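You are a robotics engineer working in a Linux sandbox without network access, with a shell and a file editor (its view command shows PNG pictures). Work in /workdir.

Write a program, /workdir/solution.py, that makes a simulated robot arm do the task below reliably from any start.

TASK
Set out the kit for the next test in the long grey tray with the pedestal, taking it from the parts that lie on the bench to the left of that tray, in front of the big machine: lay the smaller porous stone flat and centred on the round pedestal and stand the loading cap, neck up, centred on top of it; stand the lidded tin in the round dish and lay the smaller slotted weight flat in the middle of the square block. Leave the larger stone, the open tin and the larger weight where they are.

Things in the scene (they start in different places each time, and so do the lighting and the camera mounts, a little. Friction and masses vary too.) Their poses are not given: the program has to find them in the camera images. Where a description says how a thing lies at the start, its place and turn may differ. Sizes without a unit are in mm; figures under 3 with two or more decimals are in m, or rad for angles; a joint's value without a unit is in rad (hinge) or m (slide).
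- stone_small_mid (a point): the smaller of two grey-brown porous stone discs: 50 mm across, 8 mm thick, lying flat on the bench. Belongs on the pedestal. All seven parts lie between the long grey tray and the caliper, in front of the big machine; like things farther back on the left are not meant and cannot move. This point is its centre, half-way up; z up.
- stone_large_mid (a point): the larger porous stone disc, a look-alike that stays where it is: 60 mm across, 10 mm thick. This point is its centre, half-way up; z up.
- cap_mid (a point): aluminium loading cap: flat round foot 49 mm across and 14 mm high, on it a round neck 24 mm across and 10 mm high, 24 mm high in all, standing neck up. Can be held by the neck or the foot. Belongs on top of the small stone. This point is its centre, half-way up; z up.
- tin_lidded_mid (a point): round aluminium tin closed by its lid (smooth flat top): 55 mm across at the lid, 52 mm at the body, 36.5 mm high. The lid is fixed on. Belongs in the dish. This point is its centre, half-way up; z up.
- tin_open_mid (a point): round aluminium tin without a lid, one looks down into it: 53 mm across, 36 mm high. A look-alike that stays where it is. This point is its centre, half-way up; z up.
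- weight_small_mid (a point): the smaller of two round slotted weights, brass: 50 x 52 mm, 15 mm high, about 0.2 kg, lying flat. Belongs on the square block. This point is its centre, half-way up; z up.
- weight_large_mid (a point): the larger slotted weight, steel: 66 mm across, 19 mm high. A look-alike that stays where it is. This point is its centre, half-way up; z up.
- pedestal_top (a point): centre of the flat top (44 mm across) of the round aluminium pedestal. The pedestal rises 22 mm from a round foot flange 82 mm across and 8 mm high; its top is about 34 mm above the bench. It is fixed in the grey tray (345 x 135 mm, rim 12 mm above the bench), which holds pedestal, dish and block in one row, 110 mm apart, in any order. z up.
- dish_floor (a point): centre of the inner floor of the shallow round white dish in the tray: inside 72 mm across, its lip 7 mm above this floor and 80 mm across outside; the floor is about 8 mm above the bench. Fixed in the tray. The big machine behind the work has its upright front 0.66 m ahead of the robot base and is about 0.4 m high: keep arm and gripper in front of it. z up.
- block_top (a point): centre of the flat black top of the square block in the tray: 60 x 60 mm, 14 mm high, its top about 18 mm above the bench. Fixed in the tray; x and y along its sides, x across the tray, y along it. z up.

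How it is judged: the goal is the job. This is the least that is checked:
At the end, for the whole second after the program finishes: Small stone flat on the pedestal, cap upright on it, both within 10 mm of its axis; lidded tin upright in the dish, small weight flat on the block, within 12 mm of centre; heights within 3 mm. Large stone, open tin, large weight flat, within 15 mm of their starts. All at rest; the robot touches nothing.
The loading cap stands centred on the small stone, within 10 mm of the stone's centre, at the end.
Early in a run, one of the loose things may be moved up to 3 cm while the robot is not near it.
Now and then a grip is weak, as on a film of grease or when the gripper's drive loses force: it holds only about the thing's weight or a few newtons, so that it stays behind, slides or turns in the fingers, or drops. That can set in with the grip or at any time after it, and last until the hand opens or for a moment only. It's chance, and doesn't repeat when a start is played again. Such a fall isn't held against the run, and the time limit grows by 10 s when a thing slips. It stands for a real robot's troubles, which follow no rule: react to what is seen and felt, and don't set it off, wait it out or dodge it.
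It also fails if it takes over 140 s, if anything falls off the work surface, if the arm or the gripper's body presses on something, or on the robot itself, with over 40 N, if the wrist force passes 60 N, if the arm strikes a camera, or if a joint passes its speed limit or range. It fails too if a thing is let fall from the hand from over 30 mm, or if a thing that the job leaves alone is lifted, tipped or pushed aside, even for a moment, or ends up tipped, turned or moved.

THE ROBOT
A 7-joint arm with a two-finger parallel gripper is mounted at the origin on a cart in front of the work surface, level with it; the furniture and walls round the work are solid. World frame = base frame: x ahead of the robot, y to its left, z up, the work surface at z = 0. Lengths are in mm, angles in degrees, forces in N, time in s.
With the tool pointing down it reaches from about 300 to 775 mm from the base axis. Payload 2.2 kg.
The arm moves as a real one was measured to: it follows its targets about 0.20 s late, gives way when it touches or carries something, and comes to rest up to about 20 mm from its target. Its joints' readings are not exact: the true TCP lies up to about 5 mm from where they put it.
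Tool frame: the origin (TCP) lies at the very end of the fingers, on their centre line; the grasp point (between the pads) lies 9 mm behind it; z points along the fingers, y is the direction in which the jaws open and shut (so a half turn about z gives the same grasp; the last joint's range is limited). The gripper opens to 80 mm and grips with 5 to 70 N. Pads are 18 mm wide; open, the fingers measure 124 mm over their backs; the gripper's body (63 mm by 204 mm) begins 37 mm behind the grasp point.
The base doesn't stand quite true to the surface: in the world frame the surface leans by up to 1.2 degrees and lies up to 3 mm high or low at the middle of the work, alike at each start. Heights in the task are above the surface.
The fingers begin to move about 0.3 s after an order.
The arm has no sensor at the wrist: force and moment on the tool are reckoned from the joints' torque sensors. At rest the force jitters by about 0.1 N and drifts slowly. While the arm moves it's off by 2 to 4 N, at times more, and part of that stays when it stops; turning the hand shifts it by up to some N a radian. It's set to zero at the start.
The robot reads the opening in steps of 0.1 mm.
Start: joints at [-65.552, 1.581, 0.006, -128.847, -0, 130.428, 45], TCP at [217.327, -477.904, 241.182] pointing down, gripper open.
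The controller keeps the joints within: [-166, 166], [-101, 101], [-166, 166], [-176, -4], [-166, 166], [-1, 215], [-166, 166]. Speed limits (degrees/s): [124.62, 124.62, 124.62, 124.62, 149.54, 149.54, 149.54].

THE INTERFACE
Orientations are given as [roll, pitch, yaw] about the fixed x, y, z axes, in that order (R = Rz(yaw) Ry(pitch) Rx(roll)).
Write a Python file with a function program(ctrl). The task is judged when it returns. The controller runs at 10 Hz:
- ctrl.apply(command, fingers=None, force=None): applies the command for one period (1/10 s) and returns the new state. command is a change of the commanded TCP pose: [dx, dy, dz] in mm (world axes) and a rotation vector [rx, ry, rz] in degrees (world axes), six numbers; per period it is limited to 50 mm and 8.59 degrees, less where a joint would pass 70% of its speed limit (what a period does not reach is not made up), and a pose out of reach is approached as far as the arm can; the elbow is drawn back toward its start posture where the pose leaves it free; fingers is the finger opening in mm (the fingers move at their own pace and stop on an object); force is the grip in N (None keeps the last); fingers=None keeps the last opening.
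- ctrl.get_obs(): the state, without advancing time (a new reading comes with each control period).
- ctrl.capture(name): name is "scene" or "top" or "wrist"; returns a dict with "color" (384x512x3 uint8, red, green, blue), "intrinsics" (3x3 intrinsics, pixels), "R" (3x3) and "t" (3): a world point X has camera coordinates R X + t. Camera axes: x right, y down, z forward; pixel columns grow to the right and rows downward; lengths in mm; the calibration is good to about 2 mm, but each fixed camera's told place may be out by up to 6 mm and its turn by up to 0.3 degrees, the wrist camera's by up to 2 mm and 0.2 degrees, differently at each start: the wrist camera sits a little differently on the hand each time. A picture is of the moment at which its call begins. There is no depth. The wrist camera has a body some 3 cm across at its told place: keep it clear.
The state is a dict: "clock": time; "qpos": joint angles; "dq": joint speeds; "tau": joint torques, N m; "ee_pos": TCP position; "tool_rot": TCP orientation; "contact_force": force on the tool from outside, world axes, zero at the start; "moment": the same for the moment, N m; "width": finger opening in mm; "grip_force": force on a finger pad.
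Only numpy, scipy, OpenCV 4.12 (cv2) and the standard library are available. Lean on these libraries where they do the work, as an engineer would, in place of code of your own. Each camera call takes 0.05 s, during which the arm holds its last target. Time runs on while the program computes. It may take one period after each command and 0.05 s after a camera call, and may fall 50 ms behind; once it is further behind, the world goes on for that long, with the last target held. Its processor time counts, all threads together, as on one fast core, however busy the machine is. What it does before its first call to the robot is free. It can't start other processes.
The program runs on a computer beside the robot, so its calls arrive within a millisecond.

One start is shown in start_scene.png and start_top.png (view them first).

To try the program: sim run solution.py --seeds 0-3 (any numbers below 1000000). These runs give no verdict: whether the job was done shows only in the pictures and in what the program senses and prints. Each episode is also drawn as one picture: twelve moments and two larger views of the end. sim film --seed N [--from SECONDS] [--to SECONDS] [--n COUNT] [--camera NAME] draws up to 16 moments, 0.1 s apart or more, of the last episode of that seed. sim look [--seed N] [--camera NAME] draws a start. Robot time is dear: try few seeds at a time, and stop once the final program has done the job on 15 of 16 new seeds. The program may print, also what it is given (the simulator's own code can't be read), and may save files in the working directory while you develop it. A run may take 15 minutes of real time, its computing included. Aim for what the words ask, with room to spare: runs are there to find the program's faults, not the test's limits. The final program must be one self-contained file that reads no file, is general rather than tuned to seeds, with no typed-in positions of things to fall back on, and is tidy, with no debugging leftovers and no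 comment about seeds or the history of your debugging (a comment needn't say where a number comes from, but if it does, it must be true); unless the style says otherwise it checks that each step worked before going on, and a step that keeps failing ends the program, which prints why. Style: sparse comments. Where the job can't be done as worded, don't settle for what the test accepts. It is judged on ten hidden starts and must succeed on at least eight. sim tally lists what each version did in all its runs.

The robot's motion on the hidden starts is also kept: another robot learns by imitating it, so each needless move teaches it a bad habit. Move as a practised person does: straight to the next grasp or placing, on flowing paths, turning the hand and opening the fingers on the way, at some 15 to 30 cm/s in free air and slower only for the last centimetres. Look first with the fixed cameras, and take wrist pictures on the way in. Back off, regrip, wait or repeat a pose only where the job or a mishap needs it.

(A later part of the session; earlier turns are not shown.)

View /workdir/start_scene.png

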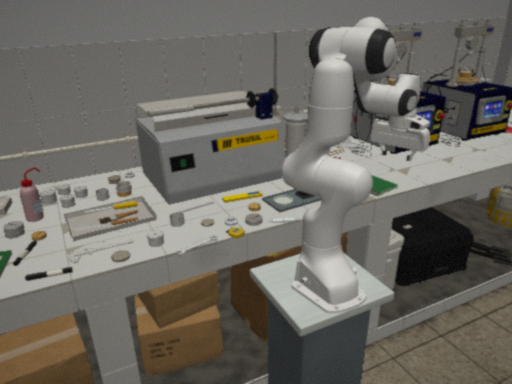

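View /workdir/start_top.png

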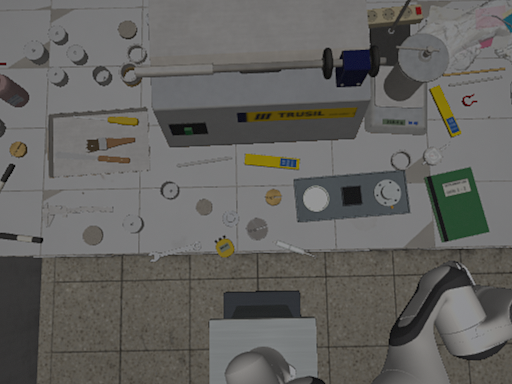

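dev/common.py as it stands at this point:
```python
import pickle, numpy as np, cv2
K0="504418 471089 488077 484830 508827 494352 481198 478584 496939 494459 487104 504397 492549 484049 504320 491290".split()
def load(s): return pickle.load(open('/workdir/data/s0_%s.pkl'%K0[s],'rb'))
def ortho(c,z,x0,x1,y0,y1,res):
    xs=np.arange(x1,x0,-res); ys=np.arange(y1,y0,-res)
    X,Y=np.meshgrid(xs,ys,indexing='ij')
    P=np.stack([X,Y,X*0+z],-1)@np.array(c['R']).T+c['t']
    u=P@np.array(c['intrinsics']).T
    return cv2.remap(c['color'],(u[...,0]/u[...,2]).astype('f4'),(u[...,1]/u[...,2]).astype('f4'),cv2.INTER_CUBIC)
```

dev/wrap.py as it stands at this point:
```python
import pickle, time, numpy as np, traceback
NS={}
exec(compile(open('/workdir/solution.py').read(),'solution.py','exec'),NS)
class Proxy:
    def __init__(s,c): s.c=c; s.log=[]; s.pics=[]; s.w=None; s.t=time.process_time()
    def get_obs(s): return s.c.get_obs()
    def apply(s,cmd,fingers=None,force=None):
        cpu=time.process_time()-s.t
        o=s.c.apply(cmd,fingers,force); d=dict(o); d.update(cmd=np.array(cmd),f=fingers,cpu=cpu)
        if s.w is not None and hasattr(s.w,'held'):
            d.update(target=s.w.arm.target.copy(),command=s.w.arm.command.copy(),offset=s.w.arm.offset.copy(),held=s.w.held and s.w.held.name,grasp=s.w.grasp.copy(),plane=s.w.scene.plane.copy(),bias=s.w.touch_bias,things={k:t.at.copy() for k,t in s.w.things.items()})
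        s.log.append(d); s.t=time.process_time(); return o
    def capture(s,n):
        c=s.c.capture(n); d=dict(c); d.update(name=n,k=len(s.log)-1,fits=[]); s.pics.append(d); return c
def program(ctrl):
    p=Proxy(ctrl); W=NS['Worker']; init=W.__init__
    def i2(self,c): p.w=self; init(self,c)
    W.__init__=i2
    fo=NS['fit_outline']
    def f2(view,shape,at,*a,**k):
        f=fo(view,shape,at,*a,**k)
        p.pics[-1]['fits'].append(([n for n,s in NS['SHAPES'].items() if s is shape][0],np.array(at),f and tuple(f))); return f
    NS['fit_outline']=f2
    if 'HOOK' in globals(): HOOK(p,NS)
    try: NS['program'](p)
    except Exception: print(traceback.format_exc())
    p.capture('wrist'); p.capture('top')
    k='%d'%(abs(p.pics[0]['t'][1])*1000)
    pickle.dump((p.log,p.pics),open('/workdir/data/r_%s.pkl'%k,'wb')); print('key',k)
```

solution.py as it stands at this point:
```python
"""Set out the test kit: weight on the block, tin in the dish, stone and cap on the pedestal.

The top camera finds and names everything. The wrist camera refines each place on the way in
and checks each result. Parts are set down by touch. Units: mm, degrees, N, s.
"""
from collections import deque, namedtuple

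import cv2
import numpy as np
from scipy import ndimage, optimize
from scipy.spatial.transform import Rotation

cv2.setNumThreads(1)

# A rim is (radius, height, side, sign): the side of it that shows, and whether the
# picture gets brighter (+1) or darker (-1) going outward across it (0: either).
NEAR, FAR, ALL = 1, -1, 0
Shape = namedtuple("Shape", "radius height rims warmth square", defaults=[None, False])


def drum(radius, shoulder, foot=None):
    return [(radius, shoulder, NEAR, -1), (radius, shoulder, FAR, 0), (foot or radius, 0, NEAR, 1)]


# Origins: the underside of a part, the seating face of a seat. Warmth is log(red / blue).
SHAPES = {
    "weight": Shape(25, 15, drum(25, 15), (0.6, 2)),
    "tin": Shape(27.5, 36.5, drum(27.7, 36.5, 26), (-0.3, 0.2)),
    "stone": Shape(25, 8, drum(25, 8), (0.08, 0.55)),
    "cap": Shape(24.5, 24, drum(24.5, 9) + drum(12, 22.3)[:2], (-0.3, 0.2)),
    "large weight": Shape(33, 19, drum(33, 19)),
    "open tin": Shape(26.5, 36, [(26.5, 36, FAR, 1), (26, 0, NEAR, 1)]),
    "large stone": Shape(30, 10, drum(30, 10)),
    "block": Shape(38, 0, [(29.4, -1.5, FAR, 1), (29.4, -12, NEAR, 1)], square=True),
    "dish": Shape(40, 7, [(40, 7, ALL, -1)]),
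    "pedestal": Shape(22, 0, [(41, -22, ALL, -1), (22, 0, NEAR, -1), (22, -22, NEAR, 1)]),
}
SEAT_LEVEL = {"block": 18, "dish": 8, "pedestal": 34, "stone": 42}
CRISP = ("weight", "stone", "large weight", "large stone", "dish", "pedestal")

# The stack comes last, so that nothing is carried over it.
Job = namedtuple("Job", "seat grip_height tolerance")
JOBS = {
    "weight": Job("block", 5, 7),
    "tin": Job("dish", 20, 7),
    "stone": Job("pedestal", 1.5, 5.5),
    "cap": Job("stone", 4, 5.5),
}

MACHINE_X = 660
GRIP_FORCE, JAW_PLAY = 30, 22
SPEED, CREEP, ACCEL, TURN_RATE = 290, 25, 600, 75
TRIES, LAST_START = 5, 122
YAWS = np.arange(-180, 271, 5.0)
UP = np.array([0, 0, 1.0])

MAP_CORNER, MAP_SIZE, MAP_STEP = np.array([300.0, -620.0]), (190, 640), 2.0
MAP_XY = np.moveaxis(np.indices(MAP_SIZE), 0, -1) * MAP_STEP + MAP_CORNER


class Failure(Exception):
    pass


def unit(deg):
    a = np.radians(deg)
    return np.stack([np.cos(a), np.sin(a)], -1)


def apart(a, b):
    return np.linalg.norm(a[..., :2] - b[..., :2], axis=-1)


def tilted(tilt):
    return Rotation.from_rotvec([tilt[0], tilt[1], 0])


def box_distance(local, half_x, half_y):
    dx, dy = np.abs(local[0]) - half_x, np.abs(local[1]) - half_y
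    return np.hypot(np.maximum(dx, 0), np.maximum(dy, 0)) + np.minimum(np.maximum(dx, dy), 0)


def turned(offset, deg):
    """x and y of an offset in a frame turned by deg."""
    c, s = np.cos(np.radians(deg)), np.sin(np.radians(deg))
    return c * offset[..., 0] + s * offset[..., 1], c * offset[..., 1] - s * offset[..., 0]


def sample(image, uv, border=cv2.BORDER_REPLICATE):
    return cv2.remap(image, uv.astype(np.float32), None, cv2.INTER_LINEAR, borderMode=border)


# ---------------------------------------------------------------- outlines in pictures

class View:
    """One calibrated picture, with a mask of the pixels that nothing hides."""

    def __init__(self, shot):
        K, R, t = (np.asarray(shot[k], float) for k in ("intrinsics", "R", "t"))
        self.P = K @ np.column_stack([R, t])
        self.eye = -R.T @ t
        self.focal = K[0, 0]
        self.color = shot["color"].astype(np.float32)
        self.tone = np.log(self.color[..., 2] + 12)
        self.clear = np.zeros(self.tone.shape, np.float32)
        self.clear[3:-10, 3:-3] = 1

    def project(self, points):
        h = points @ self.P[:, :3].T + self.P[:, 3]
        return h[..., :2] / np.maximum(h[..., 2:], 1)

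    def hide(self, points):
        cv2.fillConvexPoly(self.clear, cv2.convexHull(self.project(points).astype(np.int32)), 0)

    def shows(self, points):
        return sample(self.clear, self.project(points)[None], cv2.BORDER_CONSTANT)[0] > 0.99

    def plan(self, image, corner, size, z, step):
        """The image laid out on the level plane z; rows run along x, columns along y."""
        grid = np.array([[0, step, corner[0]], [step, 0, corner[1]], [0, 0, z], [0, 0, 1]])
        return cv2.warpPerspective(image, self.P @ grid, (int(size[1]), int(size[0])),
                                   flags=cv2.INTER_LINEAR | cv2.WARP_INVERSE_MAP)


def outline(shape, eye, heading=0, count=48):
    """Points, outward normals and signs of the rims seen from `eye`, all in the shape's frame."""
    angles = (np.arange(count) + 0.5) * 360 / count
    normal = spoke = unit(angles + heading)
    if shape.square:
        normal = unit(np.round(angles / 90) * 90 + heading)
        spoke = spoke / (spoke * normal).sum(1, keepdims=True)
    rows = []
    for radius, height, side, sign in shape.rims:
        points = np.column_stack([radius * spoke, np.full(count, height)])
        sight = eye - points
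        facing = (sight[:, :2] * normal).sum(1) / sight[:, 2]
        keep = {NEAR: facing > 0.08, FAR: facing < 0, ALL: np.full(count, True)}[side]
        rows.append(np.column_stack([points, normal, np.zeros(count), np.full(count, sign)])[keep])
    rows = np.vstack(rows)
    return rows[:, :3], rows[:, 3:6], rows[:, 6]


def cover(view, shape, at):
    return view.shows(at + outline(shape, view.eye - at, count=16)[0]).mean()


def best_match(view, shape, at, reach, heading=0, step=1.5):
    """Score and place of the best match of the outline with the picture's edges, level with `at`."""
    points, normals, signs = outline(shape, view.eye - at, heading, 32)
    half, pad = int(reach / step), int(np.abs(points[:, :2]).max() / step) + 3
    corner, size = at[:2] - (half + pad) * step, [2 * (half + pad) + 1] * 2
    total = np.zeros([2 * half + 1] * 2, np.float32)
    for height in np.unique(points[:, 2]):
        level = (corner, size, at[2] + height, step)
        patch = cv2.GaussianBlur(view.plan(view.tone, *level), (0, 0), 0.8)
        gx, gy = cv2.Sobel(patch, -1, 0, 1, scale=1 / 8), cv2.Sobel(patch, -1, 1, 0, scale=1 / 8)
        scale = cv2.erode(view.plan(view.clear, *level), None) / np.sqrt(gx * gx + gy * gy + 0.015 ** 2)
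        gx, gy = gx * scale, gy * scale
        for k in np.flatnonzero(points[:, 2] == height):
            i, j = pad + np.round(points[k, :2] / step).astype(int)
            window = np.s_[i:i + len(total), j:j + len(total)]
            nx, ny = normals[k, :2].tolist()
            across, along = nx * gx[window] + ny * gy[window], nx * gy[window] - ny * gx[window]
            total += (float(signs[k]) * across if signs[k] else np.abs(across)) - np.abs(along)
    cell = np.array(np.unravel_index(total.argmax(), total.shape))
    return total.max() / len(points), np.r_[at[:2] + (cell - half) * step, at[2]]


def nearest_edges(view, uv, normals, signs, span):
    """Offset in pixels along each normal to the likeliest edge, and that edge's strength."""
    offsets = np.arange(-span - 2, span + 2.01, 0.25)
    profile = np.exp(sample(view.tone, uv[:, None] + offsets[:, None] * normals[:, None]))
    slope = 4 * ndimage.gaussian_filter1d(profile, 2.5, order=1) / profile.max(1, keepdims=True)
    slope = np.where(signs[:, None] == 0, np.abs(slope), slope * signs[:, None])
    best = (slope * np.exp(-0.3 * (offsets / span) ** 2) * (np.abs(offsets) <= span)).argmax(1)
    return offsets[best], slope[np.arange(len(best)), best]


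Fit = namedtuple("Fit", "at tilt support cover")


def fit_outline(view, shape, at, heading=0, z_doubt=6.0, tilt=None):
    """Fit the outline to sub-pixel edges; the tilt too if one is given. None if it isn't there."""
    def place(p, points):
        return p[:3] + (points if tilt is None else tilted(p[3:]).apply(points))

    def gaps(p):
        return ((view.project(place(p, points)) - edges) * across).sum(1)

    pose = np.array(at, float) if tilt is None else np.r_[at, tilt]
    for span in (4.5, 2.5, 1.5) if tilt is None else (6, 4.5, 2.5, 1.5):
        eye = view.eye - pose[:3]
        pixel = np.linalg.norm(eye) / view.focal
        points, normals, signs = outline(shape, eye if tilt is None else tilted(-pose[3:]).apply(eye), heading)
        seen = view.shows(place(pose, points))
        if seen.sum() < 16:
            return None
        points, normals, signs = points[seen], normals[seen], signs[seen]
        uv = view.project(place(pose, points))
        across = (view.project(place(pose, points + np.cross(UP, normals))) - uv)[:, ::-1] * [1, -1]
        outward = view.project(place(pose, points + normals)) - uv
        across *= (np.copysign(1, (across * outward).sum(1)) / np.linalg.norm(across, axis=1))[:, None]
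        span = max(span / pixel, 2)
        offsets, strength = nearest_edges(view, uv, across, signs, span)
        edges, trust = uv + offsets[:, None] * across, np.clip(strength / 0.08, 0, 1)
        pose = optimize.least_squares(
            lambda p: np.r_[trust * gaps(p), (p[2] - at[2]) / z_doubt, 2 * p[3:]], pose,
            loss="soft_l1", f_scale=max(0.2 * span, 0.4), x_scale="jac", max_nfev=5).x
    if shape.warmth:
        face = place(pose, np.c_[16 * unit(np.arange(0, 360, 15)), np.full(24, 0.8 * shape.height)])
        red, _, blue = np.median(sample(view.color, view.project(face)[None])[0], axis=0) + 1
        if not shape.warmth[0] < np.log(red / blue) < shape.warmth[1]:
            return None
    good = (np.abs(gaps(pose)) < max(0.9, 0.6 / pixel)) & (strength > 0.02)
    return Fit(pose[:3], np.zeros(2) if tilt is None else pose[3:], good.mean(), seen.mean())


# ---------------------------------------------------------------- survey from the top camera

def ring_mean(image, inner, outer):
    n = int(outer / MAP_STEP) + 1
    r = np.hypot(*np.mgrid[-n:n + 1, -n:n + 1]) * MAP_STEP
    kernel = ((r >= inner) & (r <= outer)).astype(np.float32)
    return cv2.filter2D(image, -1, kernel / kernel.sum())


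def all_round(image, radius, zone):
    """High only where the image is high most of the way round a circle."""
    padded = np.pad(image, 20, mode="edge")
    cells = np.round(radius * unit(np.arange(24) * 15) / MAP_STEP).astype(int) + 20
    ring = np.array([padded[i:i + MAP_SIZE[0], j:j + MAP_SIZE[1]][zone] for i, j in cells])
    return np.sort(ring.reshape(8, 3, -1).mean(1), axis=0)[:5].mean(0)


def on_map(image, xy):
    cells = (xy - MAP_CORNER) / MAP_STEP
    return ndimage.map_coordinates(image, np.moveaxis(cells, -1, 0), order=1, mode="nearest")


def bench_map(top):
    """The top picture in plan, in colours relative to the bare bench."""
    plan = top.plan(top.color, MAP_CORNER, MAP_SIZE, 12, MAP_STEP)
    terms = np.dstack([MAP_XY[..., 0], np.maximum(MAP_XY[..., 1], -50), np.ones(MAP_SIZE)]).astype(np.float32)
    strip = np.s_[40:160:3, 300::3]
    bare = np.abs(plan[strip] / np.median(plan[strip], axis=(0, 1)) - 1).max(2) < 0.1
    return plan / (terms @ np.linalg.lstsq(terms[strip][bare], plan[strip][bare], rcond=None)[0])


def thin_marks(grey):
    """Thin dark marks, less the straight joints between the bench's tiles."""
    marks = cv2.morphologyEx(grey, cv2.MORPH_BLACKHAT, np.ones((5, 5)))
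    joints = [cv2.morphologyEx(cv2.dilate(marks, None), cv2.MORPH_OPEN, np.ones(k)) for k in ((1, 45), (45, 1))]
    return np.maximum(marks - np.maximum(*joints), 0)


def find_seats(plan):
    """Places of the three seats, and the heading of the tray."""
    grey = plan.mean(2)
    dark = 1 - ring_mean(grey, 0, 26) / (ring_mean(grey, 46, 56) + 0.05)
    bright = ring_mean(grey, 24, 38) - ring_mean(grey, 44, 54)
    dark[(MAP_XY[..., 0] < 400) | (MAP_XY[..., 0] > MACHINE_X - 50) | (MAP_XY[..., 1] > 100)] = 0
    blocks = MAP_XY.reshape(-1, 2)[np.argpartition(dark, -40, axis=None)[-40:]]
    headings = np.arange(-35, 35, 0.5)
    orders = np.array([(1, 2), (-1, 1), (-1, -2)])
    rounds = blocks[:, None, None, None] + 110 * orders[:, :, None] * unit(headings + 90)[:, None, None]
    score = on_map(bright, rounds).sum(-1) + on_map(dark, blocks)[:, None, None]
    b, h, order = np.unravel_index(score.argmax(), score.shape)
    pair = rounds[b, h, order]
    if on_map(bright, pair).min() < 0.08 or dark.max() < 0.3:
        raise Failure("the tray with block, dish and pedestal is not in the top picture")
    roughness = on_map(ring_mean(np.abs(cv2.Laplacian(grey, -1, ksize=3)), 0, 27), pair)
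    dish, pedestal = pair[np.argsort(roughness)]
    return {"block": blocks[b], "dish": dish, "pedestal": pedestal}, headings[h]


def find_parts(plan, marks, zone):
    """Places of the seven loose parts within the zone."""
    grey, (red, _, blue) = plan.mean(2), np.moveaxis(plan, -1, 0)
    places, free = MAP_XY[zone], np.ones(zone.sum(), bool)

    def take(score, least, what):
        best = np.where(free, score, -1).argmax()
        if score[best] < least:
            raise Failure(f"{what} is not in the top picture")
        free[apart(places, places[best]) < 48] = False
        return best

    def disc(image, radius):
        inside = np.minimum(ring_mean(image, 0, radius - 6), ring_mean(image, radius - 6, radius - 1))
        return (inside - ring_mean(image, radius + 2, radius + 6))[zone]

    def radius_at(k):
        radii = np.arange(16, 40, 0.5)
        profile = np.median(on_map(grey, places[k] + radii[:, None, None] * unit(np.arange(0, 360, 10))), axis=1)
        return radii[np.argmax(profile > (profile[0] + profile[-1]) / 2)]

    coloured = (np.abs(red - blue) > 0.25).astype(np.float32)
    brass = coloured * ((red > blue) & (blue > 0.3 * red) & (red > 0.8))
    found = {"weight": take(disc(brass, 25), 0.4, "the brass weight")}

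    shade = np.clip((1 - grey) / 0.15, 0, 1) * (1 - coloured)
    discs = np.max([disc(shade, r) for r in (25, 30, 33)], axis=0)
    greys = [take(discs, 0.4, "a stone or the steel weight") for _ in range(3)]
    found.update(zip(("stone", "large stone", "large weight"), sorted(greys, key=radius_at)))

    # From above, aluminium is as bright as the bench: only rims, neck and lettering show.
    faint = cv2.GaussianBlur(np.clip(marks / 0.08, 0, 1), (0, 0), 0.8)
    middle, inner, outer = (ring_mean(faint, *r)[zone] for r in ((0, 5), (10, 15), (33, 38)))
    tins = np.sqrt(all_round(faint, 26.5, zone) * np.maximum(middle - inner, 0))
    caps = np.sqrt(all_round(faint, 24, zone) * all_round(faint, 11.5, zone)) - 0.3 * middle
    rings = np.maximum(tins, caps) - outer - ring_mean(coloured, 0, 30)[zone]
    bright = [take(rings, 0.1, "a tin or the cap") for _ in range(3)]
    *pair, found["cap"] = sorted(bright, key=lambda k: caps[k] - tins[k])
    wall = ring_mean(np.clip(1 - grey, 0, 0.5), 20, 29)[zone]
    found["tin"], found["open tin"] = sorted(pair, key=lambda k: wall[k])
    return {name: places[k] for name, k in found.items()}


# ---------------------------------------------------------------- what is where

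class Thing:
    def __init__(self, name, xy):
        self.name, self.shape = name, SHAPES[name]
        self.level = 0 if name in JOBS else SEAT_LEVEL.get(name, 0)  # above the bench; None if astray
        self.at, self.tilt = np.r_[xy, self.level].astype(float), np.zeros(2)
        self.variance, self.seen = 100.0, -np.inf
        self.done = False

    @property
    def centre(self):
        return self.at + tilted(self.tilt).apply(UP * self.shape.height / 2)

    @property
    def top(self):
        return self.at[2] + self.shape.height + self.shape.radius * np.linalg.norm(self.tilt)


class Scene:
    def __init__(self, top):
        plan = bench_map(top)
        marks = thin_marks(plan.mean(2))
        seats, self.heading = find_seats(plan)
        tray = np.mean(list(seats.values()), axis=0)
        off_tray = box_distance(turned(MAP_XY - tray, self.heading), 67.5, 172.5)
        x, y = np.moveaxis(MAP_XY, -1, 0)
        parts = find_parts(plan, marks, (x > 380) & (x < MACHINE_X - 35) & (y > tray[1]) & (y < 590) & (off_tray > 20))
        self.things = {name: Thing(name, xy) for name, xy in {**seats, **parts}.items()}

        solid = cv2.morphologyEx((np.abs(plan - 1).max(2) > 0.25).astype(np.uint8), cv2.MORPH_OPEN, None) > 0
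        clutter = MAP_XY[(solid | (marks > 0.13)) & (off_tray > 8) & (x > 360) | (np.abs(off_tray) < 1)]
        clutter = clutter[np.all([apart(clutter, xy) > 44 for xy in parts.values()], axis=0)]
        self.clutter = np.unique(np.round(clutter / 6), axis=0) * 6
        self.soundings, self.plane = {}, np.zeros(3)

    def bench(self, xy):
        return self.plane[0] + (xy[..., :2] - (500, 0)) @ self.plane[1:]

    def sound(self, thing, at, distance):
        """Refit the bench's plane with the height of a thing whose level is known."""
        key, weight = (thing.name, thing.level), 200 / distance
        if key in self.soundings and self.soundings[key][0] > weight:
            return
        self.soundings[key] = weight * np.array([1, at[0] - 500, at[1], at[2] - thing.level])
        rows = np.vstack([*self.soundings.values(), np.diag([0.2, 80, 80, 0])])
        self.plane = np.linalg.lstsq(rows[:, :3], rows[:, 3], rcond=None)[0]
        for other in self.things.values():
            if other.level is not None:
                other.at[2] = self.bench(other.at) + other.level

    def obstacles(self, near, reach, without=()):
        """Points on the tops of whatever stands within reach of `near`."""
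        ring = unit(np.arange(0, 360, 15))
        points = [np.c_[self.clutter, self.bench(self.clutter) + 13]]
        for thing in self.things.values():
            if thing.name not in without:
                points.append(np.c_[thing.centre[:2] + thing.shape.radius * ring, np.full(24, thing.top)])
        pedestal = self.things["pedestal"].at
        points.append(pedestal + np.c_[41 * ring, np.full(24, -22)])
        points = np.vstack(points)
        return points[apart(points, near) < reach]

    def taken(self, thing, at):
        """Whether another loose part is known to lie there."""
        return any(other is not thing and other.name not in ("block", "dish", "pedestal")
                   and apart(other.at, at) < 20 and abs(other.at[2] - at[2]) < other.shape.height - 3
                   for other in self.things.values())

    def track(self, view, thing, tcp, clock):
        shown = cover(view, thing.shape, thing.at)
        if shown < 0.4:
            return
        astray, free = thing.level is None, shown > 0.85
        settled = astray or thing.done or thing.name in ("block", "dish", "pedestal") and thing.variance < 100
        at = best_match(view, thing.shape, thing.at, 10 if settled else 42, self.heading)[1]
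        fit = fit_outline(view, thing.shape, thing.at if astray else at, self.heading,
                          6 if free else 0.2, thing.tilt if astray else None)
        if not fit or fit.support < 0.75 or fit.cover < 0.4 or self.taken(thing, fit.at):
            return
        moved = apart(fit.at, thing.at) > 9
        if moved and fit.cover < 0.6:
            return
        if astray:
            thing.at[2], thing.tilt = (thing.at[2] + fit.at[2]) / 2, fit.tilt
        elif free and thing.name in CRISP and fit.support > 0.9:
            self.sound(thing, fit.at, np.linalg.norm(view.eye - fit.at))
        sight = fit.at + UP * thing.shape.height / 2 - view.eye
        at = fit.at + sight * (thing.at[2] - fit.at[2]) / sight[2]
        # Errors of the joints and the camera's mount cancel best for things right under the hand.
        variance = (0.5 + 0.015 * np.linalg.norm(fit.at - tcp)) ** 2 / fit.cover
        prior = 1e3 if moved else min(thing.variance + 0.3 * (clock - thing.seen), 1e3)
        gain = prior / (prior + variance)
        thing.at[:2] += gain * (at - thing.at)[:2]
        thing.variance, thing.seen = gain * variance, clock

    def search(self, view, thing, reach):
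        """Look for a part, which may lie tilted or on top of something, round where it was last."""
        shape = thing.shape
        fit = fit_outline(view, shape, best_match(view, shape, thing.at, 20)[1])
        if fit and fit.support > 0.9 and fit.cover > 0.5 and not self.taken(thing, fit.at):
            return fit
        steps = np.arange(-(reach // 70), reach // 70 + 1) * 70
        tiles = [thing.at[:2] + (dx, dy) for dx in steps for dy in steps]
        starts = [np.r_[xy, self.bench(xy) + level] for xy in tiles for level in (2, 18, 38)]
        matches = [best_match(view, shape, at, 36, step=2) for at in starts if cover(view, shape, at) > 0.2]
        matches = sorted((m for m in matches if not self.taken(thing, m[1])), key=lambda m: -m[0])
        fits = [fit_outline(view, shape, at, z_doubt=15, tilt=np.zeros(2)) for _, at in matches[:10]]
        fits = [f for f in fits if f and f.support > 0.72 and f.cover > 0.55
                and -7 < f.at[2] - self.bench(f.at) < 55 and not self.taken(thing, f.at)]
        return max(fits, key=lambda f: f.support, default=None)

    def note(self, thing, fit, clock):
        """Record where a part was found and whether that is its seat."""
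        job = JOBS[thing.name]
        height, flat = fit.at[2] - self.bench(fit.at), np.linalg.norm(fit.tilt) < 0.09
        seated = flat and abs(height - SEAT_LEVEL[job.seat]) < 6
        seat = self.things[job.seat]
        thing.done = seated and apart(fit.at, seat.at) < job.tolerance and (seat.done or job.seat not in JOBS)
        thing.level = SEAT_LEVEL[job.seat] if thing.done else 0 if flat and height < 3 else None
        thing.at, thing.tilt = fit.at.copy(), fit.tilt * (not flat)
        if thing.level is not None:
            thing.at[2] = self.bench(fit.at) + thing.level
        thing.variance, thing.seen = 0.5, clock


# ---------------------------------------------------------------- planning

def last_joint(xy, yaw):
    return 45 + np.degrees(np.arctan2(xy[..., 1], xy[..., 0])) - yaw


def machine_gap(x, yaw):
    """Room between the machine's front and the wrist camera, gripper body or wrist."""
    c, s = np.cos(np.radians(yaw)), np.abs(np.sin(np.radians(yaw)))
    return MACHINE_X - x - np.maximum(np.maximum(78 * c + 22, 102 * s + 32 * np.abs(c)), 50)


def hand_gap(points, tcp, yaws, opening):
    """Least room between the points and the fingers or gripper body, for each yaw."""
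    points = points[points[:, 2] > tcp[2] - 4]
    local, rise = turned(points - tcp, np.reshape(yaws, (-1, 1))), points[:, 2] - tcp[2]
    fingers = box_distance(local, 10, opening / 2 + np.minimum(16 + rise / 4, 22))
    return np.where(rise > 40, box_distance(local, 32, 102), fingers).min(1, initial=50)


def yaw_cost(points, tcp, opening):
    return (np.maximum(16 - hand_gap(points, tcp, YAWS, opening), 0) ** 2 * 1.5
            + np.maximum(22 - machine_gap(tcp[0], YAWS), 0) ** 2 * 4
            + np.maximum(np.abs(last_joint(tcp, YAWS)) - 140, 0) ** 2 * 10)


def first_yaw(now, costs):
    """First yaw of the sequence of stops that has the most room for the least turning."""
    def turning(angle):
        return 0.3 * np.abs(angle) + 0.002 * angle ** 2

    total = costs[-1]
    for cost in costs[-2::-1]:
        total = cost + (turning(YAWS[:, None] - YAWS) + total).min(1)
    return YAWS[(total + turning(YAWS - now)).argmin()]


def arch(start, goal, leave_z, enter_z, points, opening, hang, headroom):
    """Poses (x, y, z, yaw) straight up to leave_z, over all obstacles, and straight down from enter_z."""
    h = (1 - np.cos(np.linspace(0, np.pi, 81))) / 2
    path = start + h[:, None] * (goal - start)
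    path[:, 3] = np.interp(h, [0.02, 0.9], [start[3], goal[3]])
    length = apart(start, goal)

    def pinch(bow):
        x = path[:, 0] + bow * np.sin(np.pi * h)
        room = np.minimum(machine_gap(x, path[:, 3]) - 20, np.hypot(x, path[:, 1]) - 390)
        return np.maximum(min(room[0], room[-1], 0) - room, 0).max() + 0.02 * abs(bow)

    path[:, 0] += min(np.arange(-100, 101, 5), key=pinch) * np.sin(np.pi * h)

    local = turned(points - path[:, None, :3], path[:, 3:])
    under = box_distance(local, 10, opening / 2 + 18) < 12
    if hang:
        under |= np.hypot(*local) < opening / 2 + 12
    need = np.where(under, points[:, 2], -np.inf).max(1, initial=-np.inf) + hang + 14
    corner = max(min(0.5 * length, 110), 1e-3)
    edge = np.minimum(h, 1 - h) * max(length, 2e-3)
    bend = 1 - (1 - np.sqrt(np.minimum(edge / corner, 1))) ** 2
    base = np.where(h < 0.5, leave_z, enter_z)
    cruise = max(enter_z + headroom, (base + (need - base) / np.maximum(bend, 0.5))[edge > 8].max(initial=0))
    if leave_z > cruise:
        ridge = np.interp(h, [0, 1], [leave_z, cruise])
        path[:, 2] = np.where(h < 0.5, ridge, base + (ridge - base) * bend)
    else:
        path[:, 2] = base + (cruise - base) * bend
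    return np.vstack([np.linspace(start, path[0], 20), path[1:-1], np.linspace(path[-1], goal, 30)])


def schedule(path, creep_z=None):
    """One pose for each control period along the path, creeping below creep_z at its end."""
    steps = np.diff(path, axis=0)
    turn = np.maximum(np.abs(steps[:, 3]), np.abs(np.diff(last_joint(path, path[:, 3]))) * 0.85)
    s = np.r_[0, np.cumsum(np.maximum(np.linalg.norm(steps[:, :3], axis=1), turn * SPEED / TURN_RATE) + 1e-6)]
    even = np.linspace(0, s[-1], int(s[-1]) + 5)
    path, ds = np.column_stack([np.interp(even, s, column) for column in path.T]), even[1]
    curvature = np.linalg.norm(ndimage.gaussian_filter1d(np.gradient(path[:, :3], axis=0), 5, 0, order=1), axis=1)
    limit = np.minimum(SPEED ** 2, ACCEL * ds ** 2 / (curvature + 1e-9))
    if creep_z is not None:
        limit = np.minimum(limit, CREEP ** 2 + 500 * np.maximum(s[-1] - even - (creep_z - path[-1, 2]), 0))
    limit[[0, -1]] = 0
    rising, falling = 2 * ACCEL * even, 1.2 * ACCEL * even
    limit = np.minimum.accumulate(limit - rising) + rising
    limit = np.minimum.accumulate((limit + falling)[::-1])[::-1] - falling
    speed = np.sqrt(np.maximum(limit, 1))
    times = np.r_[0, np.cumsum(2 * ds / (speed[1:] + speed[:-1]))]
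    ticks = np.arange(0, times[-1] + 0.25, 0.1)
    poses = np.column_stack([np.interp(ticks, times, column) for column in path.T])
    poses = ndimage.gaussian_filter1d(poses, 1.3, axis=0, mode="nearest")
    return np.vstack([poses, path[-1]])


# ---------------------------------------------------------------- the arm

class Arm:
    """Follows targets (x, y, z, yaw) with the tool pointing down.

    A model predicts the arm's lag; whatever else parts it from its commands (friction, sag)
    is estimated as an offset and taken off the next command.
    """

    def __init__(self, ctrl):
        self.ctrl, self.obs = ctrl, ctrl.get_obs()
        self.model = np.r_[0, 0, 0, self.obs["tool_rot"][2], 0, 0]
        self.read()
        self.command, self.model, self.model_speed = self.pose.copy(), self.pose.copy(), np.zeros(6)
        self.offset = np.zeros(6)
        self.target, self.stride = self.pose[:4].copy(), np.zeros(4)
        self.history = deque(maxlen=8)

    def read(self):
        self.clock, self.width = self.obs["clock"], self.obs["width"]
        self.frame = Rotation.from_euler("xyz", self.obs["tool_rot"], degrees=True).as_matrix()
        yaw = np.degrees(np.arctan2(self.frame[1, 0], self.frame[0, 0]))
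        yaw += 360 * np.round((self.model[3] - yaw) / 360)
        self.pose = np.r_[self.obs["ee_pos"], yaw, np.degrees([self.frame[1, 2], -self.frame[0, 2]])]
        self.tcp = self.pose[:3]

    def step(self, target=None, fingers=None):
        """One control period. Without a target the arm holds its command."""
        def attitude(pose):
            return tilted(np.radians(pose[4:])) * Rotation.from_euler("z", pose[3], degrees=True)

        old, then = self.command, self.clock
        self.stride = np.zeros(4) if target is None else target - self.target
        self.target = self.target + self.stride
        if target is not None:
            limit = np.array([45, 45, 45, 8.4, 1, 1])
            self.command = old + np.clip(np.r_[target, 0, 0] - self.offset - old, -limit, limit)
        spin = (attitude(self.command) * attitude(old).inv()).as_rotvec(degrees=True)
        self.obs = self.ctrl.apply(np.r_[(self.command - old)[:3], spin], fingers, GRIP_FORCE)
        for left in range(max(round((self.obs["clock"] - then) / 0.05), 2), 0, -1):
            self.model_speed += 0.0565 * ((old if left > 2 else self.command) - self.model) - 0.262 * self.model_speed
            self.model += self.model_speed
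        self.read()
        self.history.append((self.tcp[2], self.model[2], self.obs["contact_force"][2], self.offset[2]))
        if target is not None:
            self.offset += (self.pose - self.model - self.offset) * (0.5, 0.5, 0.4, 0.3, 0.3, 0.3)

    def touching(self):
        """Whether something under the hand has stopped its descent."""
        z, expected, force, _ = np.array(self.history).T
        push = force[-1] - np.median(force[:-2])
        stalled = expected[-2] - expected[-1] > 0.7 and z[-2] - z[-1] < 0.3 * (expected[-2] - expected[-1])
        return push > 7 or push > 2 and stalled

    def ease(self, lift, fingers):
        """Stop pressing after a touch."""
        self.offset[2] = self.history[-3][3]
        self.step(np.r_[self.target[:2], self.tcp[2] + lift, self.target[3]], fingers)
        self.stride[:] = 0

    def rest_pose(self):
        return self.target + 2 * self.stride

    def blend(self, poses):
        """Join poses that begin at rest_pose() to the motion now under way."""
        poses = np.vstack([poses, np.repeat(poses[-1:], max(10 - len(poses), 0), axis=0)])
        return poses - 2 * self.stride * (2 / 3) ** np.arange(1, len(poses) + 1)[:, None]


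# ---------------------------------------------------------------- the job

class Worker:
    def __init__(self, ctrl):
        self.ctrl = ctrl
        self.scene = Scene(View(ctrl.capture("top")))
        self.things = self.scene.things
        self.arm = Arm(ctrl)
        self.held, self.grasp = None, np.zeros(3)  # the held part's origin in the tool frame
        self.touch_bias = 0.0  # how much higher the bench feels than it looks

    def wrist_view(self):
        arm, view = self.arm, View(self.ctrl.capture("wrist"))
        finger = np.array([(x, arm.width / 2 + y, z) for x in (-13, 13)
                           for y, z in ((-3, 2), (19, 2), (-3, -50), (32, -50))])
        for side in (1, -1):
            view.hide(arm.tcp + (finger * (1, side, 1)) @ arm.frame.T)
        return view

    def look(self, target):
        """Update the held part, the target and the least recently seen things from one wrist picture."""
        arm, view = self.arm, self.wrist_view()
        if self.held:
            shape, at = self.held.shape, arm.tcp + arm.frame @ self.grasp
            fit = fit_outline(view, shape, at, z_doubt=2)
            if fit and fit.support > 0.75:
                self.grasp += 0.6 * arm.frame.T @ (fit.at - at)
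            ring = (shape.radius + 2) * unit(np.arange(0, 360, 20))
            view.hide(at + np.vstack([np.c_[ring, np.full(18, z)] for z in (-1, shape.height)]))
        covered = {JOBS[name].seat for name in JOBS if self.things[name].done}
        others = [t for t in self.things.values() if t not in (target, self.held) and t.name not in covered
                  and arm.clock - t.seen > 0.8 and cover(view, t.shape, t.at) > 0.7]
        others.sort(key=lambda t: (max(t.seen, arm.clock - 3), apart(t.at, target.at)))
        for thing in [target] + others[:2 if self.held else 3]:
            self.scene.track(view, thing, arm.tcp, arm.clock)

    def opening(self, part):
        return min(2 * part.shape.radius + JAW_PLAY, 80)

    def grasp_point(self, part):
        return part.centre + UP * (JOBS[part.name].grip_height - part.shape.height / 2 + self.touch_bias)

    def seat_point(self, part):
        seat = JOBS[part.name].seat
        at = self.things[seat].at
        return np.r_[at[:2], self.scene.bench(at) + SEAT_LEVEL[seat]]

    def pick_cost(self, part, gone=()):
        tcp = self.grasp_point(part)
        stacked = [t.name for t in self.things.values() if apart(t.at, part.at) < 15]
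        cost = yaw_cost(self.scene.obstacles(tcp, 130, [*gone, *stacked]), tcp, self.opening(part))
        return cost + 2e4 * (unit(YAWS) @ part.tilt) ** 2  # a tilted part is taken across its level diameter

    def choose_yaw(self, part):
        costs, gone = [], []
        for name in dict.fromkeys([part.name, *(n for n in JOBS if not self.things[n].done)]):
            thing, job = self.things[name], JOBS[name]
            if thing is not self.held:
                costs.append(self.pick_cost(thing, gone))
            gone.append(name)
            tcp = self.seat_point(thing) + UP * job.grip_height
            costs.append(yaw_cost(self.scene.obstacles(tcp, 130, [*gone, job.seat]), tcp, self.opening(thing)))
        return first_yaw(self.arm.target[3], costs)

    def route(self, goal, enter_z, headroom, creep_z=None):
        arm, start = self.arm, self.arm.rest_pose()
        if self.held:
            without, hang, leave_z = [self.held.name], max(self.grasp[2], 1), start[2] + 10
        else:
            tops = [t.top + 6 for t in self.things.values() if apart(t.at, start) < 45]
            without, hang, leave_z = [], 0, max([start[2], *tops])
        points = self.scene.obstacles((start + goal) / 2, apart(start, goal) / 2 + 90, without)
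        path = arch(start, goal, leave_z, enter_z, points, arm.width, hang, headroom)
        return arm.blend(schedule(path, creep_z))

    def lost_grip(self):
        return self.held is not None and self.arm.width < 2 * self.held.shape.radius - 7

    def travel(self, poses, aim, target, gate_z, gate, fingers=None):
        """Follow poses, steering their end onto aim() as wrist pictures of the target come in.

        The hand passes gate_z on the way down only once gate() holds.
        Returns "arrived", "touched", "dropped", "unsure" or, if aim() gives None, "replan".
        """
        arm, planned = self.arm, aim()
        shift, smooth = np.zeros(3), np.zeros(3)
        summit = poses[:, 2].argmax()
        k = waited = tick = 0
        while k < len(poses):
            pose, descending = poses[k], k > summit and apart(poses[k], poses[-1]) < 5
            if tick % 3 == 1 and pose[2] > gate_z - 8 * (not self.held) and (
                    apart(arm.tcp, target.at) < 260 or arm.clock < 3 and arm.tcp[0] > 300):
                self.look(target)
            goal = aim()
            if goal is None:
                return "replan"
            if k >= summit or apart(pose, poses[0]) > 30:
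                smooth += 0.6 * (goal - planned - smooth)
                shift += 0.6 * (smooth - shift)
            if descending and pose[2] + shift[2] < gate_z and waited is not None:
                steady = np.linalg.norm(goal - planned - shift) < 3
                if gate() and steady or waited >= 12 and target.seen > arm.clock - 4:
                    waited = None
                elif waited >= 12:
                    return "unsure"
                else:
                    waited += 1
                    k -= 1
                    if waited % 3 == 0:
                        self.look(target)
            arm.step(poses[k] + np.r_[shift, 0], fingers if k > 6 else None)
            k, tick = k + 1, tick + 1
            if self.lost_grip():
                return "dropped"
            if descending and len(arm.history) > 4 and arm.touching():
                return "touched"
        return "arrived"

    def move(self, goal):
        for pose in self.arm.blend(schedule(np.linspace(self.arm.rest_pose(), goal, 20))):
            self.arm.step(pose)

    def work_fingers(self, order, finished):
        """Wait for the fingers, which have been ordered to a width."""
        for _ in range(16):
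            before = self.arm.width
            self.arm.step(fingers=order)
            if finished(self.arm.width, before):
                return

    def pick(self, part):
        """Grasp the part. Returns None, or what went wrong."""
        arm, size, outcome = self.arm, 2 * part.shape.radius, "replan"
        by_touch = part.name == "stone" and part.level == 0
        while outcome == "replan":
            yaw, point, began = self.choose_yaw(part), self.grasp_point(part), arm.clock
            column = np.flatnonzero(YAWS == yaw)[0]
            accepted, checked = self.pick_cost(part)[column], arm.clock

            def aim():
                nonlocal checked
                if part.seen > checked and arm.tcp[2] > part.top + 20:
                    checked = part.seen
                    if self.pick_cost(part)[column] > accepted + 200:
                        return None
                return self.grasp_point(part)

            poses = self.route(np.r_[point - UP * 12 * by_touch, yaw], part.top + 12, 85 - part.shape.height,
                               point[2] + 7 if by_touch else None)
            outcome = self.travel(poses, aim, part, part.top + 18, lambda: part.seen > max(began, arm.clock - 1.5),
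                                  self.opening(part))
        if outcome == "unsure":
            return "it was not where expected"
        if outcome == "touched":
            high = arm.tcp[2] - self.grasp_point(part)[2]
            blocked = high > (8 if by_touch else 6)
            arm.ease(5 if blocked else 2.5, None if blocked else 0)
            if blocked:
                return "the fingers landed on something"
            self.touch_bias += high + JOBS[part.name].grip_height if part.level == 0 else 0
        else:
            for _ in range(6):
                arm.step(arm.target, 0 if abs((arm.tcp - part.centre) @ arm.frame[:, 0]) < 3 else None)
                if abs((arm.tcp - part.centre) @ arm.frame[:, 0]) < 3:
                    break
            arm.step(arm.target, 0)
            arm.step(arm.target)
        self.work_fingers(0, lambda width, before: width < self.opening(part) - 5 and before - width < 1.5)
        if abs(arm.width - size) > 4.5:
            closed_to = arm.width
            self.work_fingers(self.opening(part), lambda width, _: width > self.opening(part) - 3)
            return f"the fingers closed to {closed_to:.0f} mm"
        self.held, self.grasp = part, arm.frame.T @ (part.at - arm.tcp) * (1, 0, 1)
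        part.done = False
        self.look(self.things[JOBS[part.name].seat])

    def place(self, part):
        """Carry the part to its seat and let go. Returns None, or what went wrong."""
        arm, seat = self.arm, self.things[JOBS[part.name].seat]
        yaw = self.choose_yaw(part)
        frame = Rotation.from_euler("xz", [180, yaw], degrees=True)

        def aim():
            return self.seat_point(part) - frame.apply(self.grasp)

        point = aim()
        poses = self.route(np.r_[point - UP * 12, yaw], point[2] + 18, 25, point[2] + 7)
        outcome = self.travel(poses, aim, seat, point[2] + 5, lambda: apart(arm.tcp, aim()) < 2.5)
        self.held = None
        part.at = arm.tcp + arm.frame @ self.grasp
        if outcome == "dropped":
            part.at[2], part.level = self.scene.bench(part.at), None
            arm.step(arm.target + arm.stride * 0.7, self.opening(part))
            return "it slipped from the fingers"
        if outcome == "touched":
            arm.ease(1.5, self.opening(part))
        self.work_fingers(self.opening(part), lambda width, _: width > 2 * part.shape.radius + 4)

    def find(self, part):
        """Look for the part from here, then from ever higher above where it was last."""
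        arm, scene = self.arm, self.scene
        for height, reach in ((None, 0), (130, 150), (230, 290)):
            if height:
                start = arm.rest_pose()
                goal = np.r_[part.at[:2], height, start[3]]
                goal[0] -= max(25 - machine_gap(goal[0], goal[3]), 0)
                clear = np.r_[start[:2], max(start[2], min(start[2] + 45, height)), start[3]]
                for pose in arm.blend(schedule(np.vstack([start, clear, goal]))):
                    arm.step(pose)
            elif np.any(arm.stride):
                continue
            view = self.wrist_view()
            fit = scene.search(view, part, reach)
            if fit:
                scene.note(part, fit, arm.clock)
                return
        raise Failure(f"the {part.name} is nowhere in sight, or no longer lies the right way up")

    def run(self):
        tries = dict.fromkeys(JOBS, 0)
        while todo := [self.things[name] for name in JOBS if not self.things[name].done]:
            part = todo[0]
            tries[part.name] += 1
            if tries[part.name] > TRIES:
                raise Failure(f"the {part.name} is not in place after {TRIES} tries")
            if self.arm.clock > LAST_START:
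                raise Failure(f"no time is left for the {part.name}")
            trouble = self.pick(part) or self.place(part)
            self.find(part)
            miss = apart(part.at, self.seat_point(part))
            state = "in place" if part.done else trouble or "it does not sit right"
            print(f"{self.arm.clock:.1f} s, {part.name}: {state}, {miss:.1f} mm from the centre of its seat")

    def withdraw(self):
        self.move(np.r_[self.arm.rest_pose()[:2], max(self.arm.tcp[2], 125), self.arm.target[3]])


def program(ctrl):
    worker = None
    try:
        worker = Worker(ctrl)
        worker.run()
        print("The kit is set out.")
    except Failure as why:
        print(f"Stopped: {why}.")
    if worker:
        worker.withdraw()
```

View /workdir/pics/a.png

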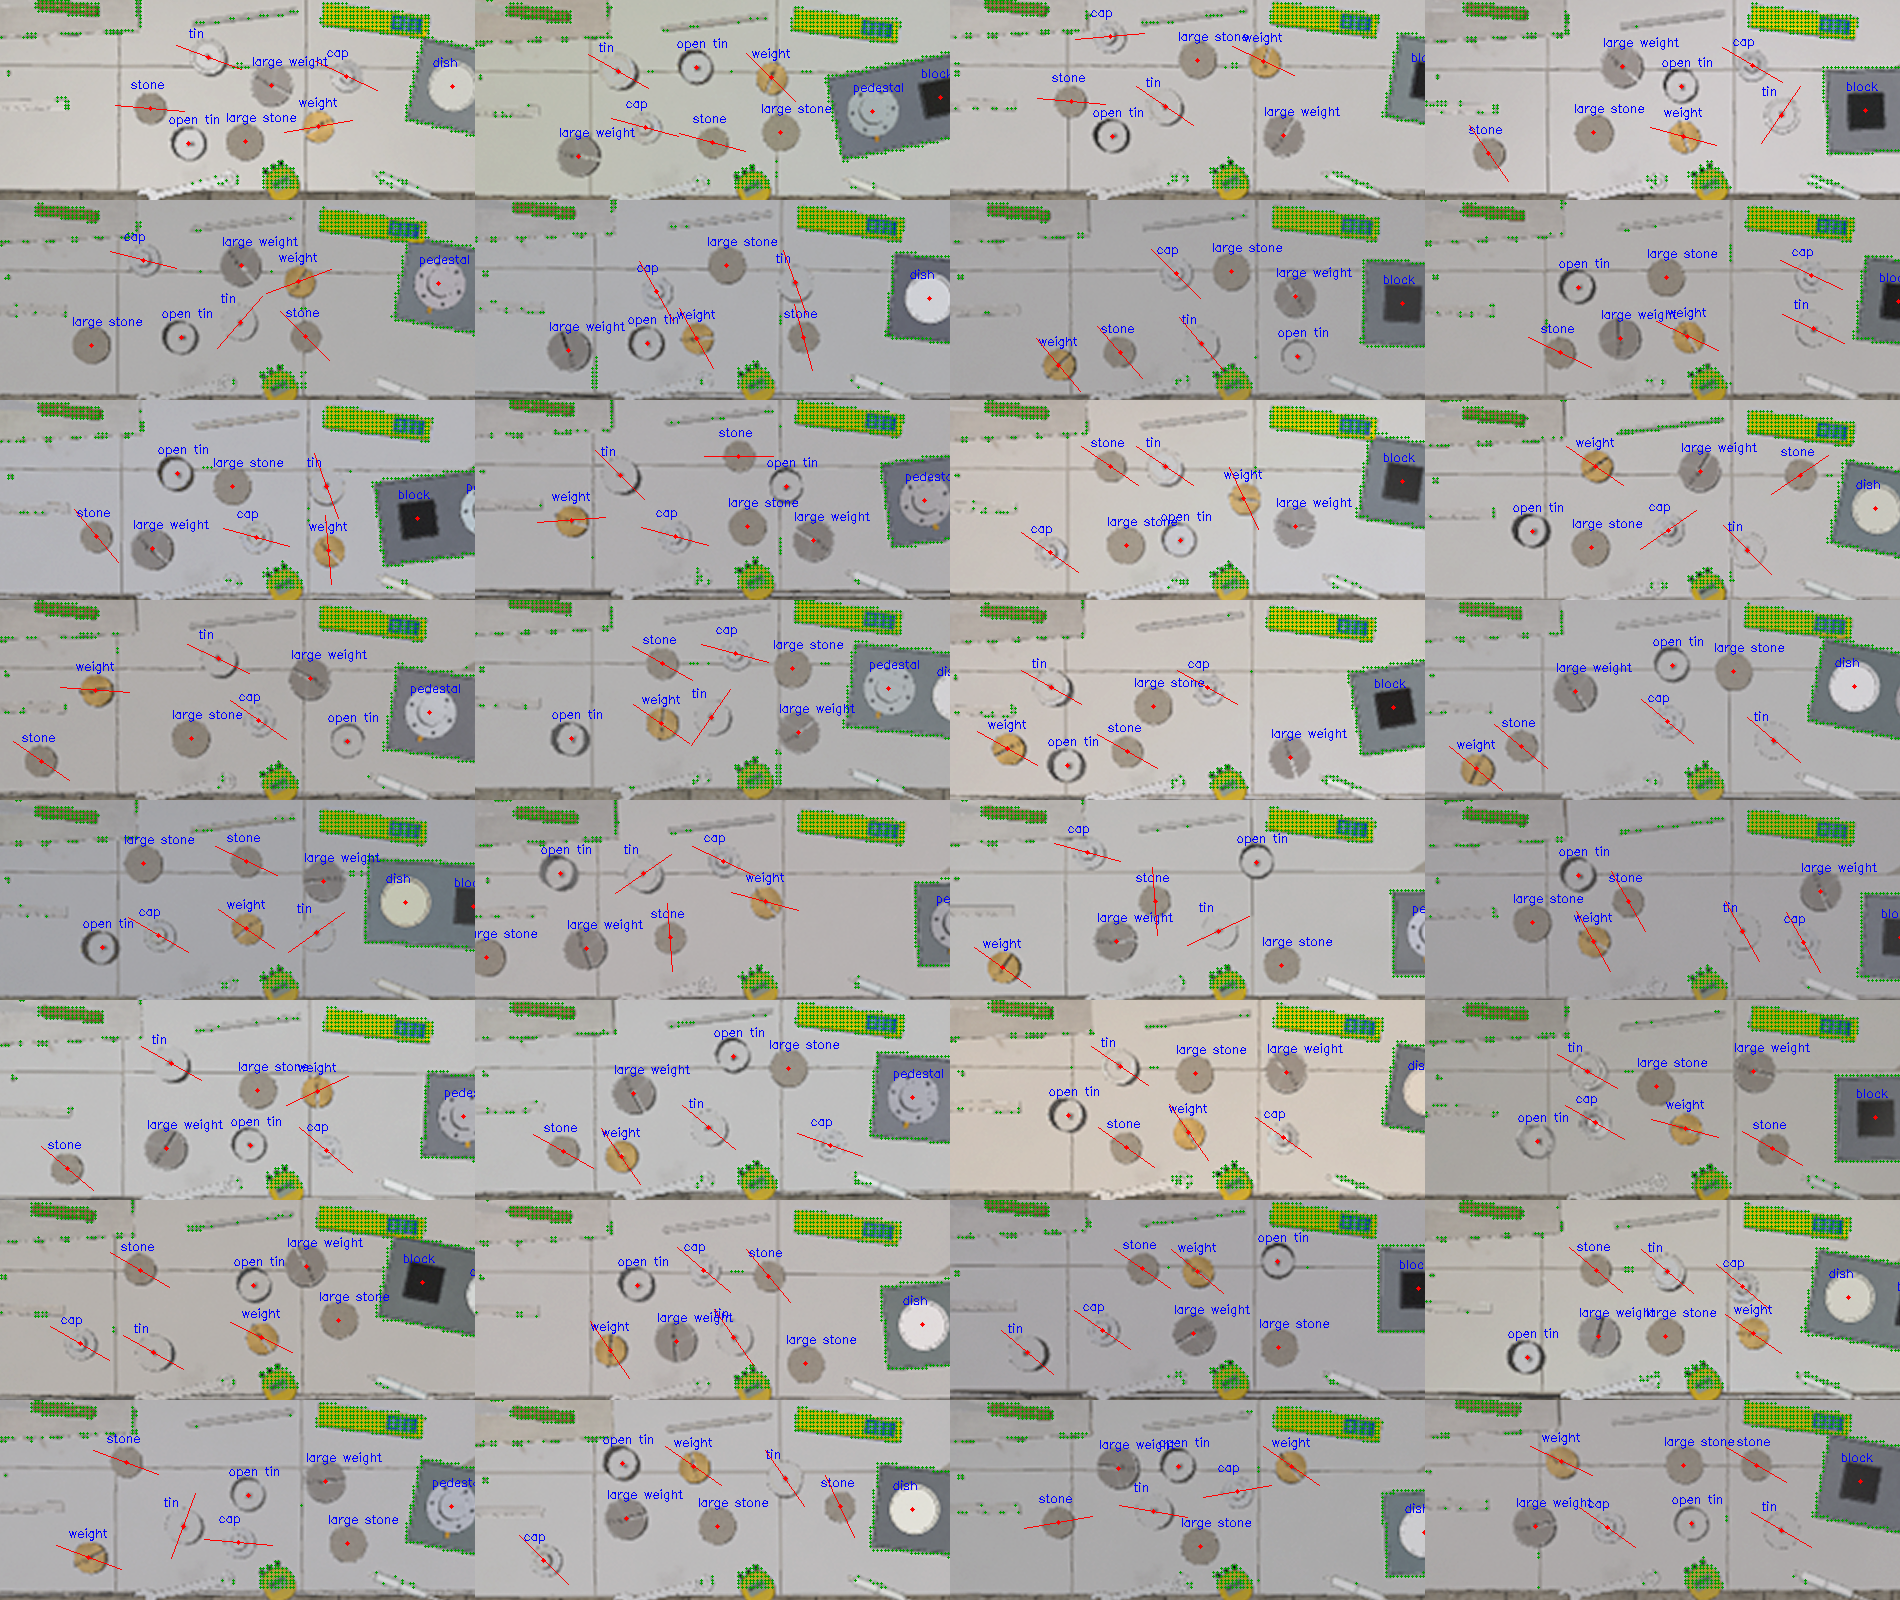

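```bash
cd /workdir; python3 - <<'E'
s=open('solution.py').read()
a=s.index("def first_yaw");b=s.index("def arch")
s=s[:a]+'''def first_yaw(now, costs):
    """First yaw of the sequence of stops with the most room for the least, and earliest, turning."""
    total = costs[-1]
    for cost in costs[-2::-1]:
        total = cost + (0.45 * np.abs(YAWS[:, None] - YAWS) + total).min(1)
    return YAWS[(total + 0.4 * np.abs(YAWS - now)).argmin()]


'''+s[b:]
s=s.replace("self.bench(self.clutter) + 13","self.bench(self.clutter) + 18")
open('solution.py','w').write(s)
E
cat > dev/show.py <<'E'
import sys;sys.path.insert(0,'/workdir')
from common import *
np.set_printoptions(precision=1,suppress=True,linewidth=220)
log,pics=pickle.load(open('/workdir/data/r_%s.pkl'%sys.argv[1],'rb'))
t0,t1=map(float,sys.argv[2:4]);P={}
for p in pics:P.setdefault(p['k'],[]).append(p)
for k,o in enumerate(log):
    if t0<=o['clock']<=t1:
        print('%.2f'%o['clock'],o['ee_pos'],'tg',o['target'],'off',o['offset'][:3],'F%.1f w%.1f g%.0f'%(o['contact_force'][2],o['width'],o['grip_force']),o['f'],'%.0fms'%(o['cpu']*1e3))
        for p in P.get(k,[]):
            print('       PIC',' | '.join('%s %s'%(n,f and '%s s%.2f c%.2f'%(f[0],f[2],f[3])) for n,a,f in p['fits']))
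E
sim run dev/wrap.py --seeds 0
```

```text
seed 0: ran (44.87 s, 0.47 s of it while the program computed)
  peaks (forces smoothed over 0.04 s; joint_speed as a share of its limit): {'wrist_N': 20.1, 'joint_speed': 0.43}
  printed:
    10.2 s, weight: in place, 2.4 mm from the centre of its seat
    18.2 s, tin: in place, 5.2 mm from the centre of its seat
    28.3 s, stone: in place, 0.2 mm from the centre of its seat
    33.5 s, cap: it slipped from the fingers, 316.9 mm from the centre of its seat
    42.2 s, cap: in place, 0.9 mm from the centre of its seat
    The kit is set out.
    key 504418
seed 0 drawn, picture: /workdir/pics/film_42_0.png
1 run
```

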